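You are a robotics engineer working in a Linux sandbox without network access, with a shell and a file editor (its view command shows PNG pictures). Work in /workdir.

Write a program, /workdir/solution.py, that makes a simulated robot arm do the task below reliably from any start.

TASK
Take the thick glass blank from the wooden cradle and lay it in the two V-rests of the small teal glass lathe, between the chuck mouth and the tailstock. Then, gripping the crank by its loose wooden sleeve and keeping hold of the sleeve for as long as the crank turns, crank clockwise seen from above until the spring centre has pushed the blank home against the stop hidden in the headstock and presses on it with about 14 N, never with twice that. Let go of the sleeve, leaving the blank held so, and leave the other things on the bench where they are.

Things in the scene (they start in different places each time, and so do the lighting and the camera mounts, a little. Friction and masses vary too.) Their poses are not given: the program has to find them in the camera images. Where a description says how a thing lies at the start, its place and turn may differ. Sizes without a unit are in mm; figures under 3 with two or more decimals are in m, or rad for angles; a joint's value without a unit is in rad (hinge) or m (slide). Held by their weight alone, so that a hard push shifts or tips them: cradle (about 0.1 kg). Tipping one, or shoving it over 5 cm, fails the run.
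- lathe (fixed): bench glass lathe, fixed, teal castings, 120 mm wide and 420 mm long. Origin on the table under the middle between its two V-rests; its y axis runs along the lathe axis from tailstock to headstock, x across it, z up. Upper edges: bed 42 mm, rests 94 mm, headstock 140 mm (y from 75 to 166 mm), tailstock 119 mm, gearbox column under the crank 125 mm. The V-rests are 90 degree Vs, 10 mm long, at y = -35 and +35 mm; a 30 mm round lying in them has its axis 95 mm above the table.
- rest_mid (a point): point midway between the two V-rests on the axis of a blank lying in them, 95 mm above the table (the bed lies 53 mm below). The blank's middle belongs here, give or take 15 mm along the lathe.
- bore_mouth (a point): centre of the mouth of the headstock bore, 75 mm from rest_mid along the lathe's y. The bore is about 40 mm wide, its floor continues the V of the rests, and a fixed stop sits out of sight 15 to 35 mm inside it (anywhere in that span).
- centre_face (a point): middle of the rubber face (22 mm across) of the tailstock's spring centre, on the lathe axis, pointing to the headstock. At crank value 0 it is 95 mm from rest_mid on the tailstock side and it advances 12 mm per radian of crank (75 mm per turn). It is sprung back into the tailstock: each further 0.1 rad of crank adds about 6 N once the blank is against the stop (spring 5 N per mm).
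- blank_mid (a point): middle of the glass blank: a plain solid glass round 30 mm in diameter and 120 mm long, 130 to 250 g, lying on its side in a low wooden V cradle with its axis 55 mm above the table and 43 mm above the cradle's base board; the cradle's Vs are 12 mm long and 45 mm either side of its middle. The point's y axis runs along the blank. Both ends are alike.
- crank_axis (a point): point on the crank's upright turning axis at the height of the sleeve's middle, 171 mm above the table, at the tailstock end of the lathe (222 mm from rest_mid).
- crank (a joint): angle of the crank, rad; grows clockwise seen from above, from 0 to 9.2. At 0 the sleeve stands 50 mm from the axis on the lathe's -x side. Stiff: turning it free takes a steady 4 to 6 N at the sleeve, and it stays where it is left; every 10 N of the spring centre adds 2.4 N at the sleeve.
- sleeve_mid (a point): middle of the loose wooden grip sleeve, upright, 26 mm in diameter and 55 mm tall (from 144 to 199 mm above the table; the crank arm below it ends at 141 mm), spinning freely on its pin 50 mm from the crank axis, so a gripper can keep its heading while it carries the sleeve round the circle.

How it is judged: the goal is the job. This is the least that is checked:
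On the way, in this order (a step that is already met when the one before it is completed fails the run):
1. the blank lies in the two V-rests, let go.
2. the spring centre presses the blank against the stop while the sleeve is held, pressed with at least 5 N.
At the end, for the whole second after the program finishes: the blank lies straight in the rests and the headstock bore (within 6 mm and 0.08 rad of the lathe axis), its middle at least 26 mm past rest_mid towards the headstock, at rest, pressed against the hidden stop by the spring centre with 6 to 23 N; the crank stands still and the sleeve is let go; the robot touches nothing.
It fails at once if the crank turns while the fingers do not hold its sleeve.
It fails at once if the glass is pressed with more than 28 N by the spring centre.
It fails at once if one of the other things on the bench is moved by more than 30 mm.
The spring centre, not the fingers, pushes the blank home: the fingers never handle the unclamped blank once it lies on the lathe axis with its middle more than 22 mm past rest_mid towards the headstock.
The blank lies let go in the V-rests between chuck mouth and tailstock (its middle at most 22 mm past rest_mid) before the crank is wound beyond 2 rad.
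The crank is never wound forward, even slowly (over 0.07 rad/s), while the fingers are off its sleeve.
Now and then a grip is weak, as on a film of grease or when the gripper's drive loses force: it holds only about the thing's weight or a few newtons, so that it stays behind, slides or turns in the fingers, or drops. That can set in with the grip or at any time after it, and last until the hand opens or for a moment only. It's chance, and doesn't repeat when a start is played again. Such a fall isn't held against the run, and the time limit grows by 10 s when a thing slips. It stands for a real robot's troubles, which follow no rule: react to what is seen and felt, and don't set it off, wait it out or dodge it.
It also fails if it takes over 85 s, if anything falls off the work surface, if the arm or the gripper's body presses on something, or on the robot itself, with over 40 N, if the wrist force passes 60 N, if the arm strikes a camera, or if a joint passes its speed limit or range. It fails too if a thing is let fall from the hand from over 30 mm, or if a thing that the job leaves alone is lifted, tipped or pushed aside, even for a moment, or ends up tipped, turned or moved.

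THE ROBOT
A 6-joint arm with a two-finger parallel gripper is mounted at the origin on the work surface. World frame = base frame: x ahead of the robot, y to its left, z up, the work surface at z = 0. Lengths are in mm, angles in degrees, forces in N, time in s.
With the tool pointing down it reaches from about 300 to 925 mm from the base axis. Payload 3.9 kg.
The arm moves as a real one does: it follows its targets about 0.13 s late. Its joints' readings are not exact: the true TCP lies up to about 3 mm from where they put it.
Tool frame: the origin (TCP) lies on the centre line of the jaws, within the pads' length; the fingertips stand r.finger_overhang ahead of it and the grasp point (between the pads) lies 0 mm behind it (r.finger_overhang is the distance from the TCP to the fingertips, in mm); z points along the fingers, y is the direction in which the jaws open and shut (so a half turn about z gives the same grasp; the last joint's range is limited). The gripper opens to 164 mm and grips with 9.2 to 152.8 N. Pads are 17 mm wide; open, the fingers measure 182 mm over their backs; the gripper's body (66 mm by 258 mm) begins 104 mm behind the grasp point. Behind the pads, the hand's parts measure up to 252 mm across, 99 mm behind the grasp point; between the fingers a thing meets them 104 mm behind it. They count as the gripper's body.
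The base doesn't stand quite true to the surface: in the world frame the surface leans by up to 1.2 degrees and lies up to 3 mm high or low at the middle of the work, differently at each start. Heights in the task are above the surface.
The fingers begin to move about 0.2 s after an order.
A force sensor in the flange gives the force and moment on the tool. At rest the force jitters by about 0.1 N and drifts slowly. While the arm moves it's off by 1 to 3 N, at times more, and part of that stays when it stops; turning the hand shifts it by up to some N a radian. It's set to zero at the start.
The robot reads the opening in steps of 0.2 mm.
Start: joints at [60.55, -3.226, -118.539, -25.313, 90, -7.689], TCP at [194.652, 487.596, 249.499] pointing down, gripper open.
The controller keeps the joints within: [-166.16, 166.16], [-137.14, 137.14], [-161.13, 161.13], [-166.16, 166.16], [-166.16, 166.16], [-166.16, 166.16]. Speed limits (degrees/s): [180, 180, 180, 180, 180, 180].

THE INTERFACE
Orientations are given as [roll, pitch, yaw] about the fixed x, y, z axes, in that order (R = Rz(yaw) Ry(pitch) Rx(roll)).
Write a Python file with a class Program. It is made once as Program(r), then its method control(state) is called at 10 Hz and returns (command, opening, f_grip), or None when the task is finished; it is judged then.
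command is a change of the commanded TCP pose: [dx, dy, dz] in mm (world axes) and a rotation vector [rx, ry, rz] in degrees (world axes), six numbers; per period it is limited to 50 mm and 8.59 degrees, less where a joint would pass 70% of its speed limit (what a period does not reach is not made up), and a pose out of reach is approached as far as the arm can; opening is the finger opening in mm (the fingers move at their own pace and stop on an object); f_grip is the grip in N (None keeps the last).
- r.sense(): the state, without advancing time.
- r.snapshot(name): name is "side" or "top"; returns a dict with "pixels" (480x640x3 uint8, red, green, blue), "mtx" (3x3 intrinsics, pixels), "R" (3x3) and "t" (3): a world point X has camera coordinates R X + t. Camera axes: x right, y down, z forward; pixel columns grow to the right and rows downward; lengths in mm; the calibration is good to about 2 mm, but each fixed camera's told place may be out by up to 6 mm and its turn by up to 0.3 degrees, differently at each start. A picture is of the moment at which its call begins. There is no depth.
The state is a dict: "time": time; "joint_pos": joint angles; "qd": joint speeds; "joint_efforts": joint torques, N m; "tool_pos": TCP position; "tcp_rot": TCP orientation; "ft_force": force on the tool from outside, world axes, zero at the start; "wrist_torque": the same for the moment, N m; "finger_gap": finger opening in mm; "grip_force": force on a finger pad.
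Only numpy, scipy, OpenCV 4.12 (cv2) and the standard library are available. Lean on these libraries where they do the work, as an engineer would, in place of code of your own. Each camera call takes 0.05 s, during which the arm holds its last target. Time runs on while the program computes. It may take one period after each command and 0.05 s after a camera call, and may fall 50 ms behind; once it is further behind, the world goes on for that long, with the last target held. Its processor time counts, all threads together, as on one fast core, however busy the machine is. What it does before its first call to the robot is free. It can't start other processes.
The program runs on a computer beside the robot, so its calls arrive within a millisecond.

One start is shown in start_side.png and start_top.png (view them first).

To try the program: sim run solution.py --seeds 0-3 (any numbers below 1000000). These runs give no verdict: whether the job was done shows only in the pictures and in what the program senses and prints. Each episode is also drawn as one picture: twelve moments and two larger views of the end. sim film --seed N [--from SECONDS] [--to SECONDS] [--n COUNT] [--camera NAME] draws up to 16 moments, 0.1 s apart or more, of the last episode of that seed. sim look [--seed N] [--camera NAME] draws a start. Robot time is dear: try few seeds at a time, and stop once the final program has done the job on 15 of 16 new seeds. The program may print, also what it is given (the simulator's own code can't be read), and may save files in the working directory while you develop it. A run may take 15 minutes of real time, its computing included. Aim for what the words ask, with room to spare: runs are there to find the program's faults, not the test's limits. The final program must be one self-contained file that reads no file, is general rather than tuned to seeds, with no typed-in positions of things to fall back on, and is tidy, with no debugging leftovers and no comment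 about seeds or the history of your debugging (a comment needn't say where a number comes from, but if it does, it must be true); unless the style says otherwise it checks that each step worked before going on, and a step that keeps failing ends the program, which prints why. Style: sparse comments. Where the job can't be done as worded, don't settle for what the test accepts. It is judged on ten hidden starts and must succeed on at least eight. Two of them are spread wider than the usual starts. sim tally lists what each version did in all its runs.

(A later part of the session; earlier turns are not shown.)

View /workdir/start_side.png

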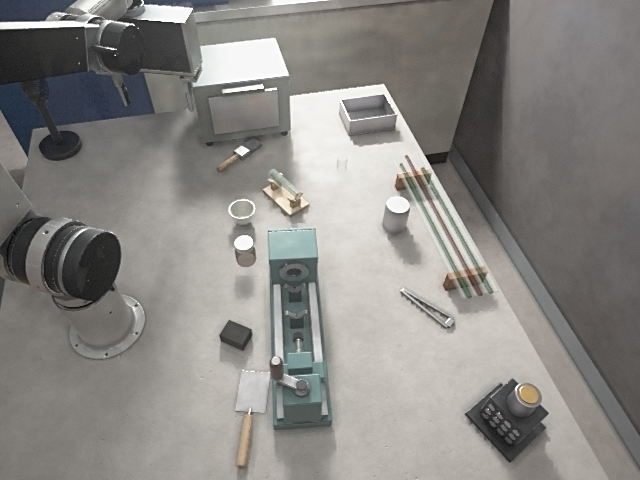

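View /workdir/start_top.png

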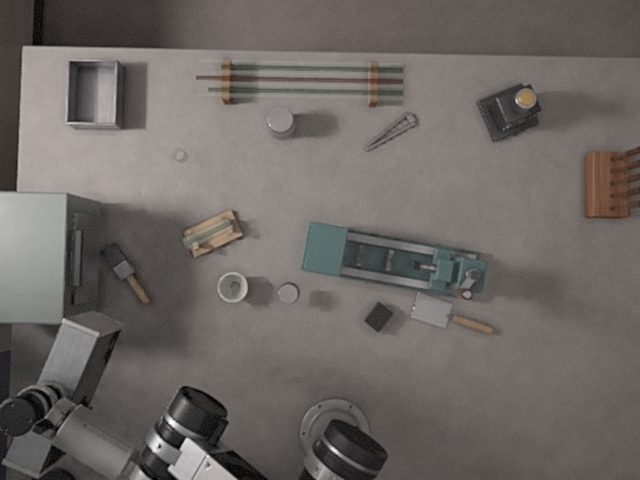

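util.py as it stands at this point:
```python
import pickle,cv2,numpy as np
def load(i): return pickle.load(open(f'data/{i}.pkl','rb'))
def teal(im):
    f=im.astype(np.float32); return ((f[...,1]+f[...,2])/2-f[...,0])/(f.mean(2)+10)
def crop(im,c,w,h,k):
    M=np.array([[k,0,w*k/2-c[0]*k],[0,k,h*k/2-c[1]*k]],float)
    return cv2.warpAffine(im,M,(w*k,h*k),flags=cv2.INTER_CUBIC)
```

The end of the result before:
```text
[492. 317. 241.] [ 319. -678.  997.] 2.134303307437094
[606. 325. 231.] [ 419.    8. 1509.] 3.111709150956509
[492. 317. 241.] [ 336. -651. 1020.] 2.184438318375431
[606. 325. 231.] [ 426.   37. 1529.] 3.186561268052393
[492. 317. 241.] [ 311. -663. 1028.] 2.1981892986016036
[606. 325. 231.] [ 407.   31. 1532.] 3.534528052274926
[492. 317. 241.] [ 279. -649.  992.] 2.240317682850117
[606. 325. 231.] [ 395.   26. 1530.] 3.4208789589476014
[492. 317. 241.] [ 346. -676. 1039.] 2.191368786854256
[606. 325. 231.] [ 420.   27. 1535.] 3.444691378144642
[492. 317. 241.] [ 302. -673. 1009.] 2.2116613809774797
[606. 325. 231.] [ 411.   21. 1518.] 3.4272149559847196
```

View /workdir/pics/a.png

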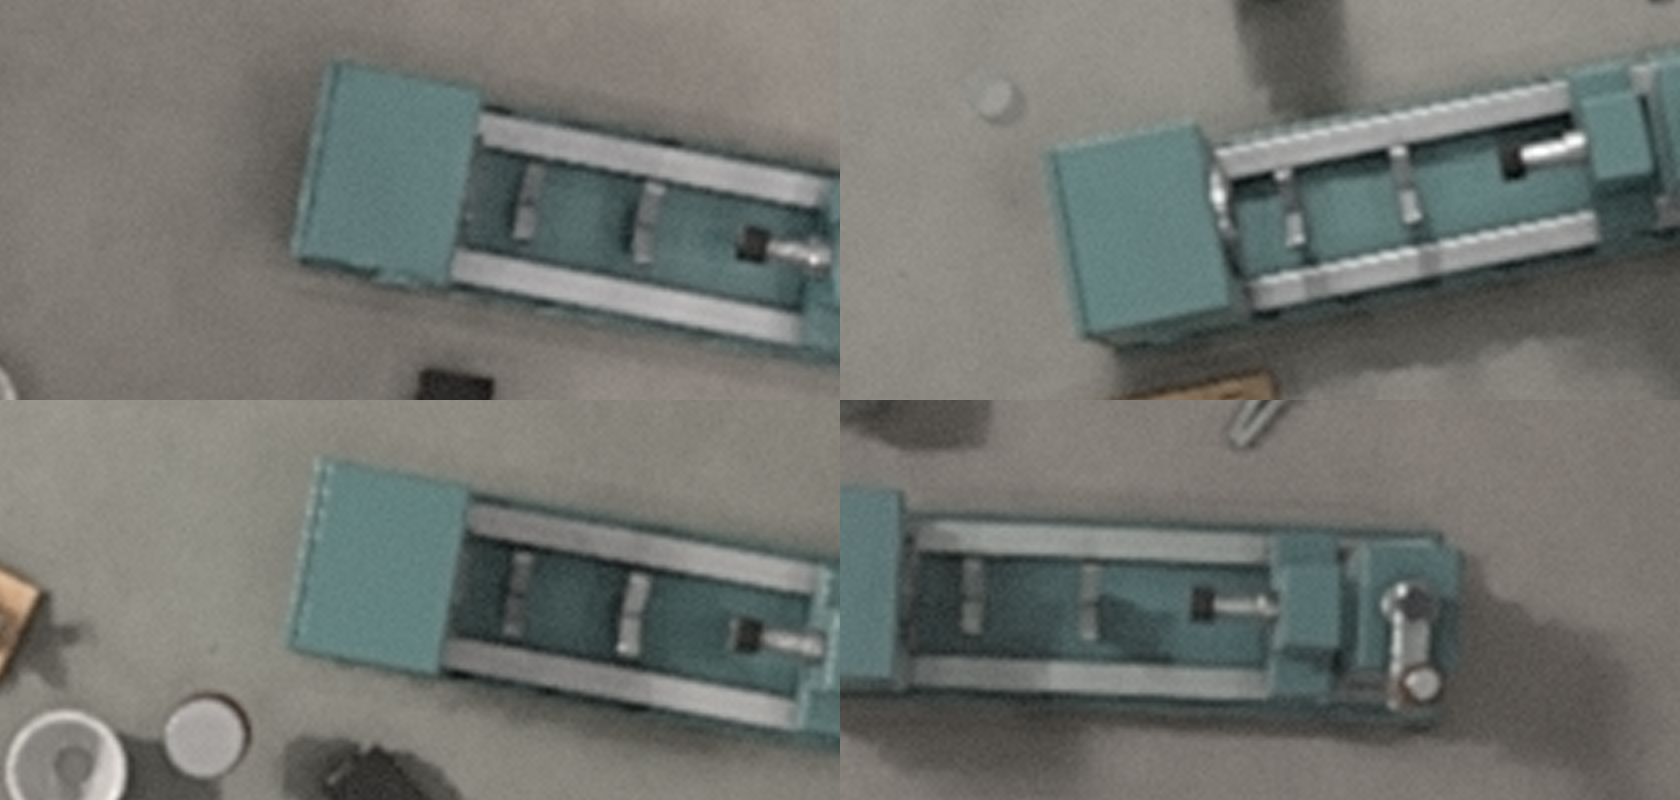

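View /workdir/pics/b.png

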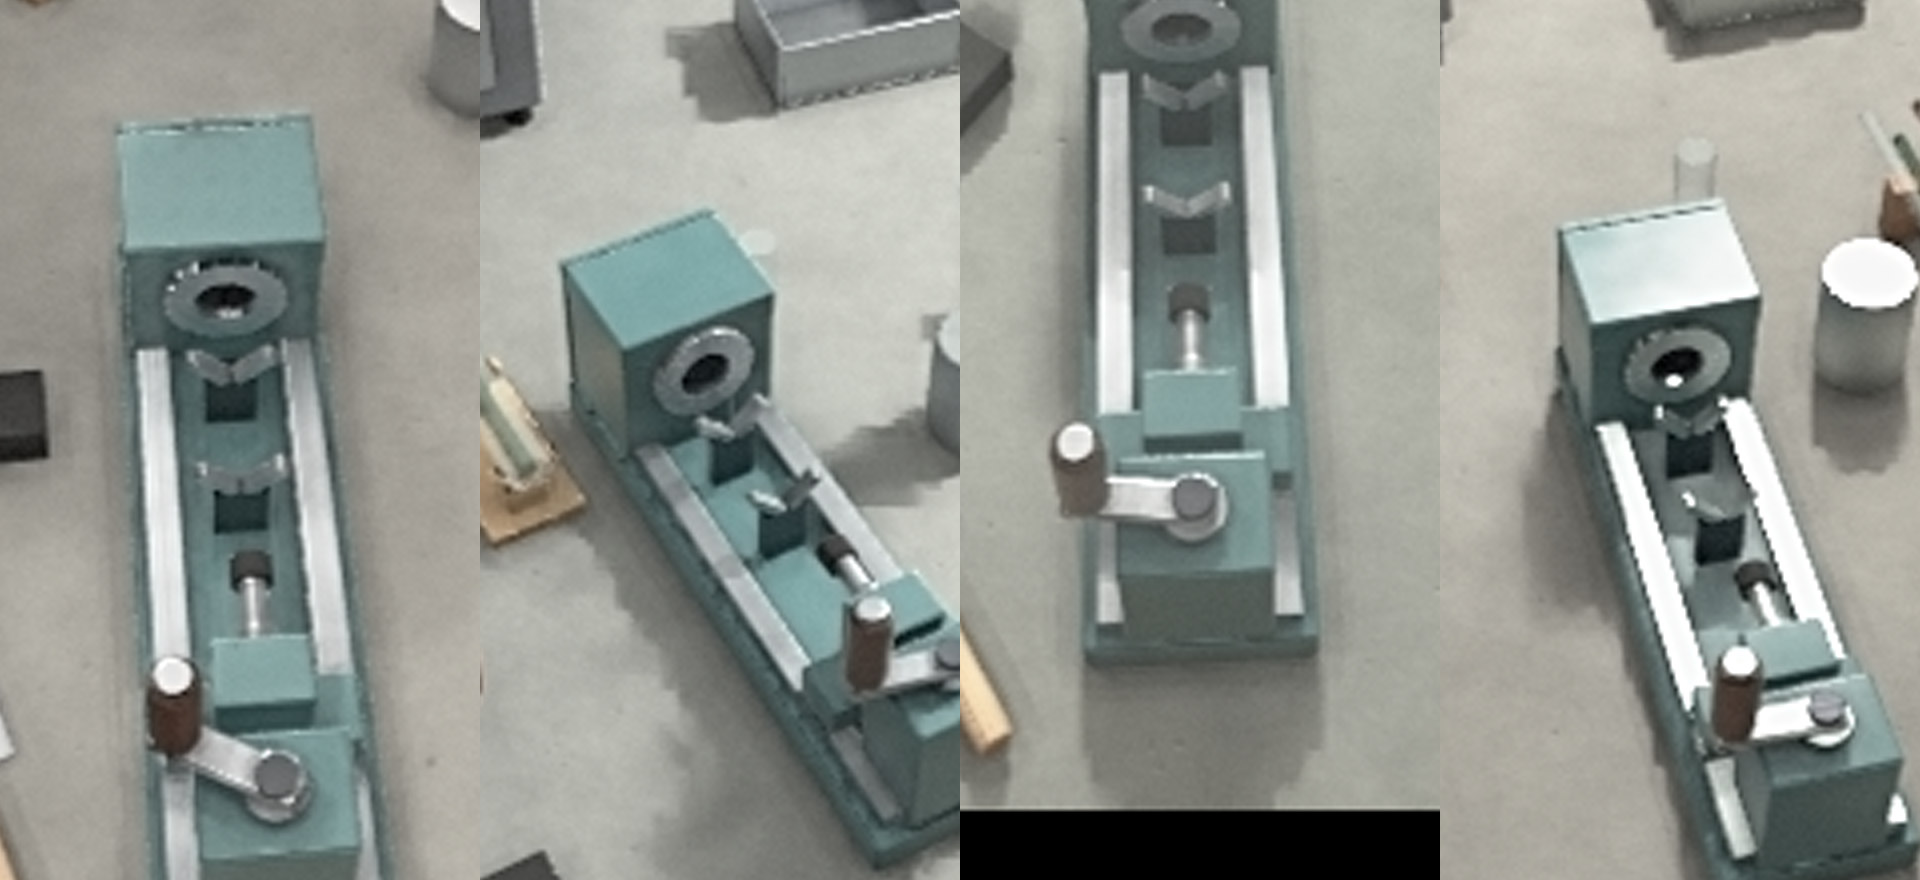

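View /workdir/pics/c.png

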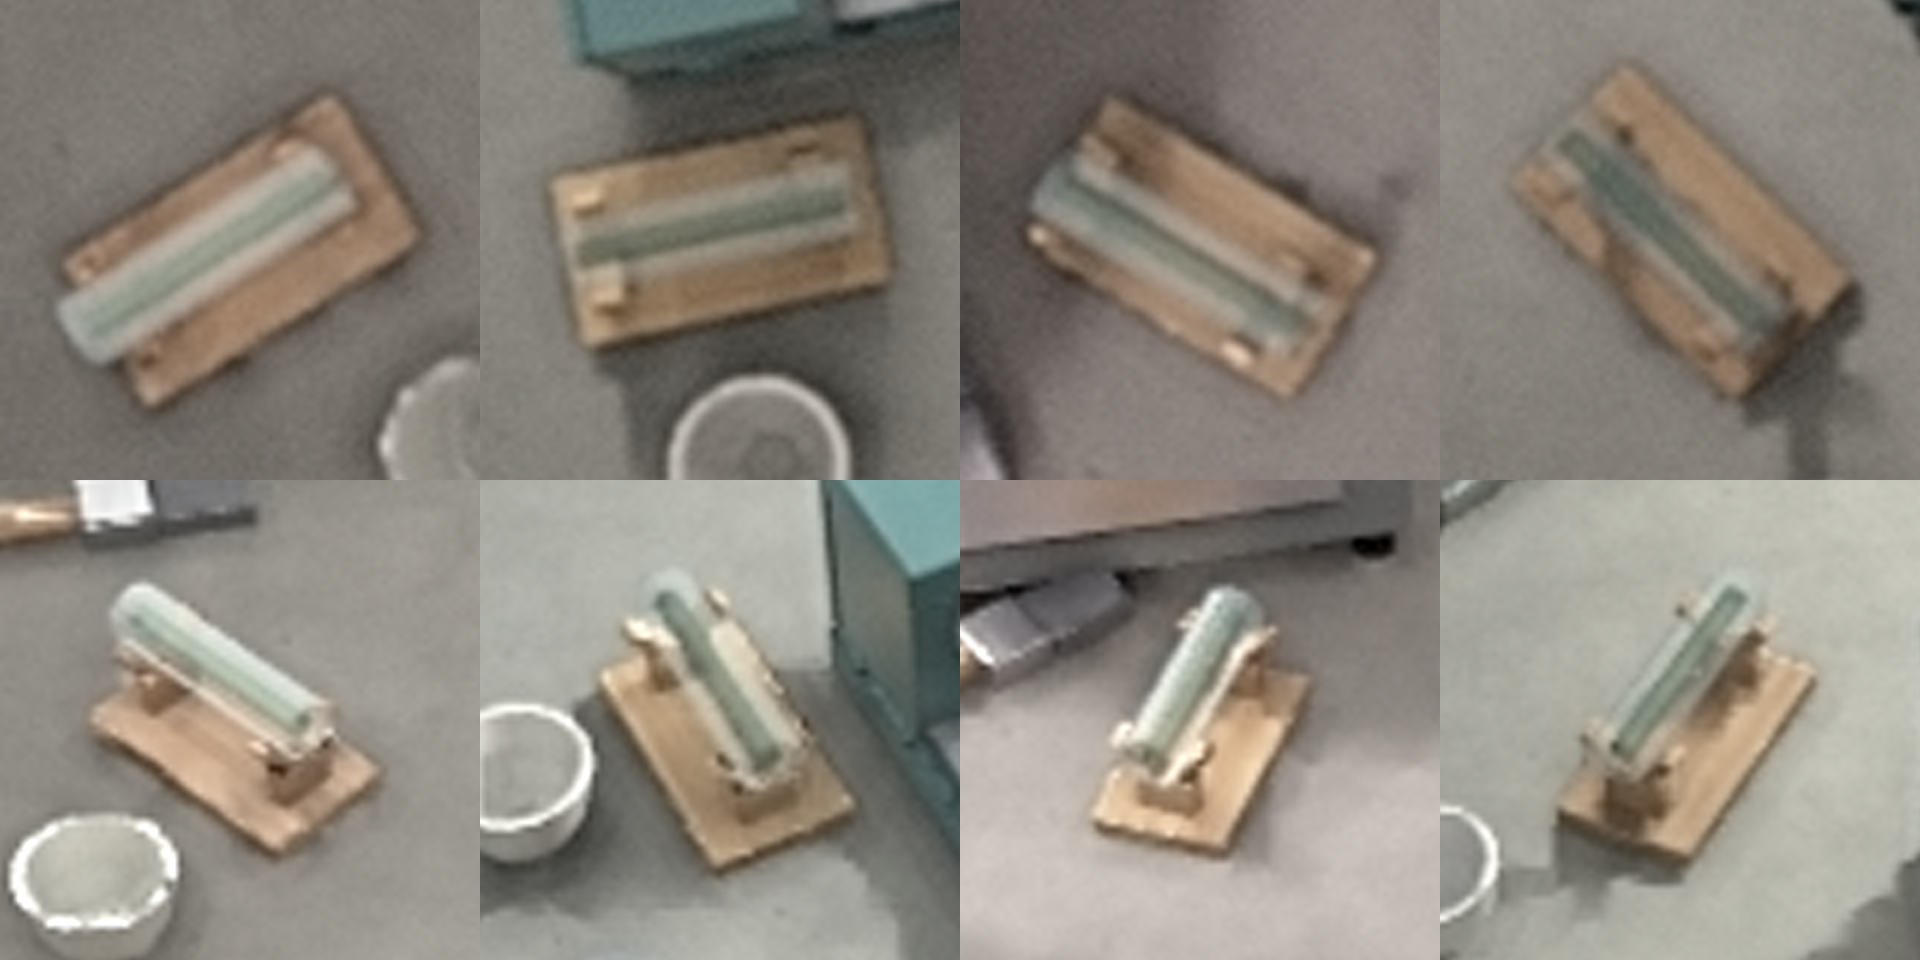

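```bash
cd /workdir; cat >> util.py <<'E'
def proj(c,X):
    p=(np.asarray(X,float)@c['R'].T+c['t'])@c['mtx'].T; return p[...,:2]/p[...,2:]
def back(c,uv,z):
    uv=np.asarray(uv,float); d=np.concatenate([uv,np.ones(uv.shape[:-1]+(1,))],-1)@np.linalg.inv(c['mtx']).T@c['R']; o=-c['R'].T@c['t']
    return o+d*((z-o[2])/d[...,2:])
def rect(c,im,o,yaw,z,xr,yr,k):
    x,y=np.meshgrid(np.arange(xr[0],xr[1],1/k),np.arange(yr[0],yr[1],1/k),indexing='ij')
    X=np.stack([o[0]+x*np.cos(yaw)-y*np.sin(yaw),o[1]+x*np.sin(yaw)+y*np.cos(yaw),z+0*x],-1)
    uv=proj(c,X).astype(np.float32); return cv2.remap(im,uv[...,0],uv[...,1],cv2.INTER_CUBIC)
def coarse(c):
    im=cv2.GaussianBlur(c['pixels'],(0,0),1); m=(teal(im)>.17).astype(np.uint8)
    m=cv2.morphologyEx(m,cv2.MORPH_CLOSE,np.ones((7,7)))
    n,l,s,_=cv2.connectedComponentsWithStats(m); k=1+s[1:,4].argmax()
    P=back(c,np.argwhere(l==k)[:,::-1],70)[:,:2]
    (x,y),(w,h),a=cv2.minAreaRect(P.astype(np.float32)); a=np.radians(a if h>w else a-90); a=(a+np.pi/2)%np.pi-np.pi/2
    return np.array([x,y])+44*np.array([-np.sin(a),np.cos(a)]),a,w,h
E
python3 - <<'E'
from util import *
for i in range(20): print(i,coarse(load(i)['top']))
out=[]
d=load(13);c=d['top'];o,a,_,_=coarse(c)
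im=((c['pixels'].astype(float)+d['top2']['pixels'])/2*1.3).clip(0,255).astype(np.uint8)
for z in(42,125):
    r=rect(c,im,o,a,z,(-80,80),(-280,200),3)[...,::-1].copy()
    for y in range(-280,200,20): cv2.line(r,((y+280)*3,0),((y+280)*3,15),(0,255,255)); cv2.putText(r,str(y),((y+280)*3-10,28),0,.35,(0,255,255))
    for x in range(-80,80,20): cv2.line(r,(0,(x+80)*3),(15,(x+80)*3),(0,255,255)); cv2.putText(r,str(x),(18,(x+80)*3+4),0,.35,(0,255,255))
    out.append(r)
t=rect(c,teal(im),o,a,42,(-80,80),(-280,200),3); out.append(cv2.cvtColor((t*400+50).clip(0,255).astype(np.uint8),cv2.COLOR_GRAY2BGR))
cv2.imwrite('pics/a.png',np.vstack(out))
E
```

View /workdir/pics/a.png

```text
0 (array([458.53909289,  -4.26742583]), np.float64(1.381809494253222), 86.4410400390625, 114.364990234375)
1 (array([581.9609783 , 140.98324682]), np.float64(0.16007232666495264), 112.3404541015625, 423.9437561035156)
2 (array([ 496.92541829, -164.74330658]), np.float64(-0.28957043217233225), 278.9946594238281, 105.23503875732422)
3 (array([573.91824926, 115.66438969]), np.float64(0.0846310816087581), 112.8974380493164, 118.27300262451172)
4 (array([ 524.50911388, -116.05759304]), np.float64(-0.28006587655794846), 276.1101379394531, 94.84557342529297)
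5 (array([575.70376477,  11.7501684 ]), np.float64(-0.01663490311696192), 319.66302490234375, 106.18692779541016)
6 (array([440.29405029,  96.35285309]), np.float64(1.5180862435517213), 78.73036193847656, 99.46974182128906)
7 (array([449.61269481, -81.22134881]), np.float64(-0.2771053735321618), 202.60958862304688, 105.11308288574219)
8 (array([559.65033002, -68.446328  ]), np.float64(0.025798528338734306), 101.50135040283203, 205.7875213623047)
9 (array([426.7887299 ,  52.31800739]), np.float64(0.10446562297263906), 106.85181427001953, 116.21073150634766)
10 (array([479.1619432 , 191.46228081]), np.float64(1.4174871975867411), 81.68030548095703, 107.93374633789062)
11 (array([430.79840389,  28.19798318]), np.float64(-0.202496116645265), 116.25346374511719, 108.64071655273438)
12 (array([572.29140451, -24.13522726]), np.float64(-0.18586241195079345), 280.12445068359375, 104.81290435791016)
13 (array([603.14289103, -22.2561728 ]), np.float64(-0.14473801155584454), 262.5830383300781, 91.9027328491211)
14 (array([523.59334494, -86.19023559]), np.float64(0.023249048857093335), 106.28033447265625, 282.6564025878906)
15 (array([ 606.42559111, -108.87907469]), np.float64(0.06253814218978726), 85.05903625488281, 205.11138916015625)
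16 (array([ 575.43478222, -100.80322727]), np.float64(-0.07740530971537107), 423.3414611816406, 112.50105285644531)
17 (array([406.76083049,  32.31175808]), np.float64(1.5130303653802604), 86.03655242919922, 107.4092788696289)
18 (array([630.18503974, 135.82040145]), np.float64(-0.2173566886859617), 426.7703552246094, 120.56566619873047)
19 (array([ 524.55072637, -172.18653827]), np.float64(-0.28237576932942865), 210.57882690429688, 103.44409942626953)
```

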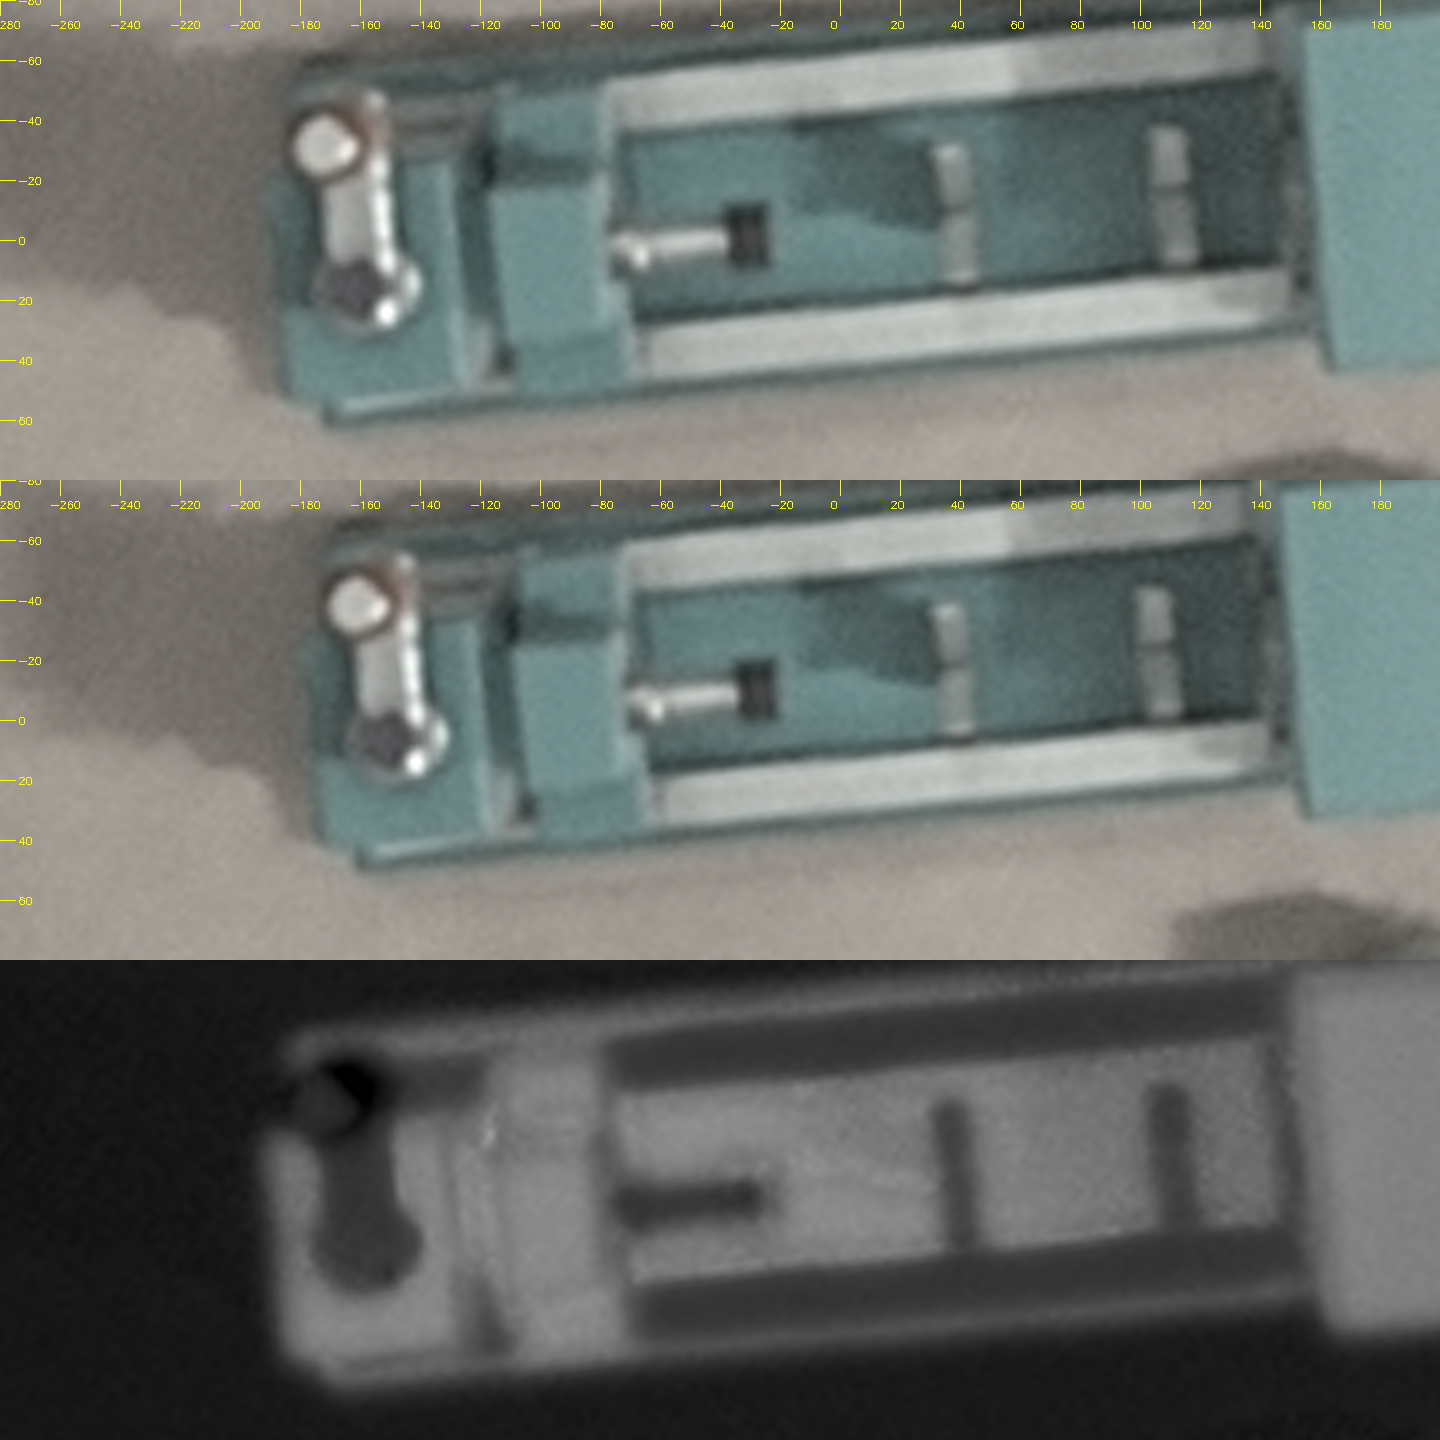

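```bash
cd /workdir; cat > shape.py <<'E'
from util import *
from scipy.optimize import least_squares
import itertools,sys
def tealn(im):
    f=im.astype(np.float32); f=f/np.median(f[120:400:4,120:520:4].reshape(-1,3),0)
    return ((f[...,1]+f[...,2])/2-f[...,0])/(f.mean(2)+.08)
def coarse(c,T):
    m=(cv2.GaussianBlur(T,(0,0),1)>.2).astype(np.uint8)
    m=cv2.morphologyEx(m,cv2.MORPH_CLOSE,np.ones((11,11)))
    n,l,s,_=cv2.connectedComponentsWithStats(m); k=1+s[1:,4].argmax()
    P=back(c,np.argwhere(l==k)[:,::-1],70)[:,:2]
    (x,y),(w,h),a=cv2.minAreaRect(P.astype(np.float32)); a=np.radians(a if h>w else a-90); a=(a+np.pi/2)%np.pi-np.pi/2
    return np.array([x,y])+44*np.array([-np.sin(a),np.cos(a)]),a,w,h
def box(x0,x1,y0,y1,z0,z1): return np.array(list(itertools.product((x0,x1),(y0,y1),(z0,z1))),float)
A=np.linspace(0,2*np.pi,16,endpoint=False)
def post(x,y,r,z0,z1): return np.array([(x+r*np.cos(a),y+r*np.sin(a),z) for a in A for z in(z0,z1)])
def rod(r,y0,y1): return np.array([(r*np.cos(a),y,95+r*np.sin(a)) for a in A for y in(y0,y1)])
S0=dict(bw=60,b0=-254,b1=166,bh=18,w0=32,w1=50,wz=36,wy=-245,hw=55,h0=75,h1=166,rr=36,ry=70,vx=22,vz=94,v0=72,fw=52,f0=-180,f1=-145,fz=60,tw=25,t0=-180,t1=-145,gw=35,g0=-252,g1=-192,hub=16,hz=148,aw=10,cap=10,cz=202,q=6)
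def model(s,th):
    g=type('o',(),s); sx,sy=-50*np.cos(th),-222+50*np.sin(th); f=-95+12*th
    L=[(box(-g.bw,g.bw,g.b0,g.b1,0,g.bh),1),(box(-g.w1,g.w1,g.wy,80,0,g.wz),1),(box(g.w0,g.w1,g.wy,75,g.wz,42),.2),(box(-g.w1,-g.w0,g.wy,75,g.wz,42),.2),
     (box(-g.hw,g.hw,g.h0,g.h1,g.bh,140),1),(rod(g.rr,g.ry,75),.2)]
    for y in(35,-35):
        for k in(-1,1): L.append((np.array([(k*x,y+d,z) for d in(-5,5) for x,z in((0,g.v0+2),(0,g.v0-6),(g.vx,g.vz-4),(g.vx-4,g.vz))]),.2))
    L+=[(rod(11,f-12,f),.2),(rod(g.q,g.t1,f),.2),(box(-g.fw,g.fw,g.f0,g.f1,42,g.fz),1),(box(-g.tw,g.tw,g.t0,g.t1,g.fz,119),1),(box(-g.gw,g.gw,g.g0,g.g1,g.bh,125),1),
     (post(0,-222,g.hub,125,133),.2),(post(0,-222,10,125,g.hz),.2),(np.vstack([post(0,-222,g.aw,133,141),post(sx,sy,g.aw,133,141)]),.2),(post(sx,sy,13,144,199),-.8),(post(sx,sy,g.cap,199,g.cz),.2)]
    return L
def render(c,L,p,roi,K=4):
    x0,y0,x1,y1=roi; im=np.full(((y1-y0)*K,(x1-x0)*K),100,np.uint8); ca,sa=np.cos(p[3]),np.sin(p[3]); R=np.array([[ca,-sa,0],[sa,ca,0],[0,0,1]])
    for V,v in L:
        uv=(proj(c,V@R.T+p[:3])-(x0,y0)+.5)*K-.5
        cv2.fillConvexPoly(im,cv2.convexHull(np.round(uv*16).astype(np.int32)),int(100+100*v),cv2.LINE_8,4)
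    return cv2.GaussianBlur(cv2.resize(im.astype(np.float32),None,fx=1/K,fy=1/K,interpolation=cv2.INTER_AREA),(0,0),1.2)/100-1
def getroi(c,p):
    ca,sa=np.cos(p[3]),np.sin(p[3]); R=np.array([[ca,-sa,0],[sa,ca,0],[0,0,1]])
    uv=proj(c,np.vstack([v for v,_ in model(S0,0)])@R.T+p[:3]); a=np.maximum(uv.min(0)-8,0).astype(int); b=np.minimum(uv.max(0)+8,(640,480)).astype(int); return (*a,*b)
def res(v,s,p):
    c,T,roi=v; M=render(c,model(s,p[4]),p,roi); I=T[roi[1]:roi[3],roi[0]:roi[2]]
    return (M-I).ravel()
def gn(f,p,st,n):
    p=np.array(p,float)
    for _ in range(n):
        r=f(p); J=np.stack([(f(p+d)-f(p-d))/2 for d in np.diag(st)],1); w=1/(1+(r/.3)**2)
        p-=st*np.linalg.solve(J.T@(J*w[:,None])+1e-3*np.eye(len(p)),J.T@(w*r))
    return p,np.mean(np.log1p((f(p)/.3)**2))
if __name__=='__main__':
    V=[];P=[]
    for i in range(0,12):
        d=load(i); Ts={n:tealn(d[n]['pixels']) for n in('top','side')}
        o,a,w,h=coarse(d['top'],Ts['top']); p=np.array([*o,0,a,.3])
        for n in('top','side'):
            roi=getroi(d[n],p); T=cv2.GaussianBlur(Ts[n],(0,0),.8); I=T[roi[1]:roi[3],roi[0]:roi[2]]; T=T/np.median(I[I>.22])
            V.append((d[n],T,roi)); P.append(p.copy())
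        print(i,o,a,w,h)
    s=dict(S0); keys=list(s)
    for it in range(5):
        H=0;b=0
        for k,v in enumerate(V):
            q,c=gn(lambda q:res(v,s,np.array([q[0],q[1],0,q[2],q[3]])),P[k][[0,1,3,4]],np.array([1,1,.005,.03]),6 if it==0 else 2); P[k][[0,1,3,4]]=q
            if it==4: print(k//2,q.round(3),round(c,4))
            r=res(v,s,P[k]); J=np.stack([(res(v,{**s,n:s[n]+1},P[k])-res(v,{**s,n:s[n]-1},P[k]))/2 for n in keys],1); w=1/(1+(r/.3)**2)
            H=H+J.T@(J*w[:,None]); b=b+J.T@(w*r)
        dd=np.linalg.solve(H+.3*np.eye(len(keys)),b)
        for n,x in zip(keys,dd): s[n]-=x
        print({n:round(float(x),1) for n,x in s.items()})
    out=[]
    for k in(1,3,5,7):
        c,T,roi=V[k]; M=render(c,model(s,P[k][4]),P[k],roi); I=T[roi[1]:roi[3],roi[0]:roi[2]]
        out+=[cv2.copyMakeBorder(x,0,270-x.shape[0],0,0,0) for x in(I,M-I+.3)]
    cv2.imwrite('pics/a.png',cv2.resize((np.hstack(out)*130+80).clip(0,255).astype(np.uint8),None,fx=2,fy=2))
E
time python3 shape.py
```

View /workdir/pics/a.png

```text
0 [ 477.82968575 -133.23483339] -0.19741640318204778 423.03118896484375 116.51593780517578
1 [582.10917396 141.07029887] 0.16154502145825278 112.31172180175781 423.8716125488281
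2 [501.50010053 -97.13246241] -0.16729658388546964 425.02783203125 117.05065155029297
3 [581.19580259 -35.36465465] 0.030498683089966283 112.4958267211914 423.2262268066406
4 [529.9320874 -46.3365984] -0.17288802375214551 426.4393005371094 117.91582489013672
5 [596.55062806  65.20547444] -0.1121212124212081 427.48065185546875 118.3741455078125
6 [476.42431342 -30.94473009] -0.0638548797729388 424.0927734375 110.32862091064453
7 [454.14811545  23.87210643] -0.10535172324633546 425.590087890625 112.09441375732422
8 [549.0569387   36.46472459] 0.10836642992268364 118.52434539794922 428.3285217285156
9 [ 442.15113086 -100.09475307] 0.10129712706571725 110.32179260253906 425.291015625
10 [496.38015521 -44.88752906] -0.308329605732796 202.85385131835938 104.39249420166016
11 [ 402.03047102 -120.74786001] -0.1864367226398691 420.7097473144531 109.4390640258789
{'bw': nan, 'b0': nan, 'b1': nan, 'bh': nan, 'w0': nan, 'w1': nan, 'wz': nan, 'wy': nan, 'hw': nan, 'h0': nan, 'h1': nan, 'rr': nan, 'ry': nan, 'vx': nan, 'vz': nan, 'v0': nan, 'fw': nan, 'f0': nan, 'f1': nan, 'fz': nan, 'tw': nan, 't0': nan, 't1': nan, 'gw': nan, 'g0': nan, 'g1': nan, 'hub': nan, 'hz': nan, 'aw': nan, 'cap': nan, 'cz': nan, 'q': nan}
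{'bw': nan, 'b0': nan, 'b1': nan, 'bh': nan, 'w0': nan, 'w1': nan, 'wz': nan, 'wy': nan, 'hw': nan, 'h0': nan, 'h1': nan, 'rr': nan, 'ry': nan, 'vx': nan, 'vz': nan, 'v0': nan, 'fw': nan, 'f0': nan, 'f1': nan, 'fz': nan, 'tw': nan, 't0': nan, 't1': nan, 'gw': nan, 'g0': nan, 'g1': nan, 'hub': nan, 'hz': nan, 'aw': nan, 'cap': nan, 'cz': nan, 'q': nan}
{'bw': nan, 'b0': nan, 'b1': nan, 'bh': nan, 'w0': nan, 'w1': nan, 'wz': nan, 'wy': nan, 'hw': nan, 'h0': nan, 'h1': nan, 'rr': nan, 'ry': nan, 'vx': nan, 'vz': nan, 'v0': nan, 'fw': nan, 'f0': nan, 'f1': nan, 'fz': nan, 'tw': nan, 't0': nan, 't1': nan, 'gw': nan, 'g0': nan, 'g1': nan, 'hub': nan, 'hz': nan, 'aw': nan, 'cap': nan, 'cz': nan, 'q': nan}
{'bw': nan, 'b0': nan, 'b1': nan, 'bh': nan, 'w0': nan, 'w1': nan, 'wz': nan, 'wy': nan, 'hw': nan, 'h0': nan, 'h1': nan, 'rr': nan, 'ry': nan, 'vx': nan, 'vz': nan, 'v0': nan, 'fw': nan, 'f0': nan, 'f1': nan, 'fz': nan, 'tw': nan, 't0': nan, 't1': nan, 'gw': nan, 'g0': nan, 'g1': nan, 'hub': nan, 'hz': nan, 'aw': nan, 'cap': nan, 'cz': nan, 'q': nan}
0 [ 3.79457e+02 -1.17943e+02  2.97000e-01  9.20000e-01] 0.7819
0 [ 5.04807e+02 -1.50345e+02 -3.86000e-01  5.27000e-01] 0.9312
1 [5.75864e+02 1.17524e+02 1.40000e-01 8.42000e-01] 0.8091
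1 [5.67311e+02 1.29340e+02 2.51000e-01 1.67000e-01] 0.6002
2 [ 5.47001e+02 -9.70310e+01 -3.32000e-01  1.60000e-01] 0.7967
2 [ 4.79197e+02 -9.11130e+01 -7.10000e-02  4.96000e-01] 0.6747
3 [ 5.3385e+02 -5.7624e+01  2.8800e-01  8.9100e-01] 1.0285
3 [ 5.6286e+02 -3.5742e+01  1.3600e-01  5.8700e-01] 0.5241
4 [ 4.13392e+02 -5.89400e+01  3.16000e-01  1.35200e+00] 0.8076
4 [ 5.27711e+02 -4.56340e+01 -1.62000e-01  3.86000e-01] 0.7922
5 [5.55318e+02 7.13450e+01 1.11000e-01 1.10200e+00] 0.9497
5 [ 5.92205e+02  5.80920e+01 -1.06000e-01  7.02000e-01] 0.6239
6 [ 5.58594e+02 -5.29280e+01 -4.37000e-01  2.92000e-01] 0.9732
6 [ 4.93465e+02 -2.51640e+01 -9.70000e-02  2.63000e-01] 0.8237
7 [3.86499e+02 3.55310e+01 1.91000e-01 6.24000e-01] 0.8684
7 [ 4.29243e+02  2.95640e+01 -1.10000e-02  3.65000e-01] 0.5671
8 [ 4.74591e+02 -2.07300e+00  4.37000e-01  1.31400e+00] 1.1021
8 [ 5.72856e+02  3.13470e+01 -4.50000e-02  5.71000e-01] 0.6487
9 [ 4.99541e+02 -8.54470e+01 -1.53000e-01  3.94000e-01] 0.9016
9 [ 4.50821e+02 -9.52070e+01  1.90000e-02  3.54000e-01] 0.5198
10 [ 4.85408e+02 -2.11030e+01 -1.94000e-01  6.60000e-02] 0.5076
10 [nan nan nan nan] nan
11 [ 4.55949e+02 -1.19226e+02 -4.01000e-01 -2.69000e-01] 0.7253
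11 [nan nan nan nan] nan
{'bw': nan, 'b0': nan, 'b1': nan, 'bh': nan, 'w0': nan, 'w1': nan, 'wz': nan, 'wy': nan, 'hw': nan, 'h0': nan, 'h1': nan, 'rr': nan, 'ry': nan, 'vx': nan, 'vz': nan, 'v0': nan, 'fw': nan, 'f0': nan, 'f1': nan, 'fz': nan, 'tw': nan, 't0': nan, 't1': nan, 'gw': nan, 'g0': nan, 'g1': nan, 'hub': nan, 'hz': nan, 'aw': nan, 'cap': nan, 'cz': nan, 'q': nan}
numpy/_core/fromnumeric.py:3860: RuntimeWarning: Mean of empty slice.
  return _methods._mean(a, axis=axis, dtype=dtype,
numpy/_core/_methods.py:144: RuntimeWarning: invalid value encountered in divide
  ret = ret.dtype.type(ret / rcount)
/workdir/shape.py:32: RuntimeWarning: invalid value encountered in cast
  cv2.fillConvexPoly(im,cv2.convexHull(np.round(uv*16).astype(np.int32)),int(100+100*v),cv2.LINE_8,4)

real	23m5.329s
user	23m40.543s
sys	0m0.130s
```

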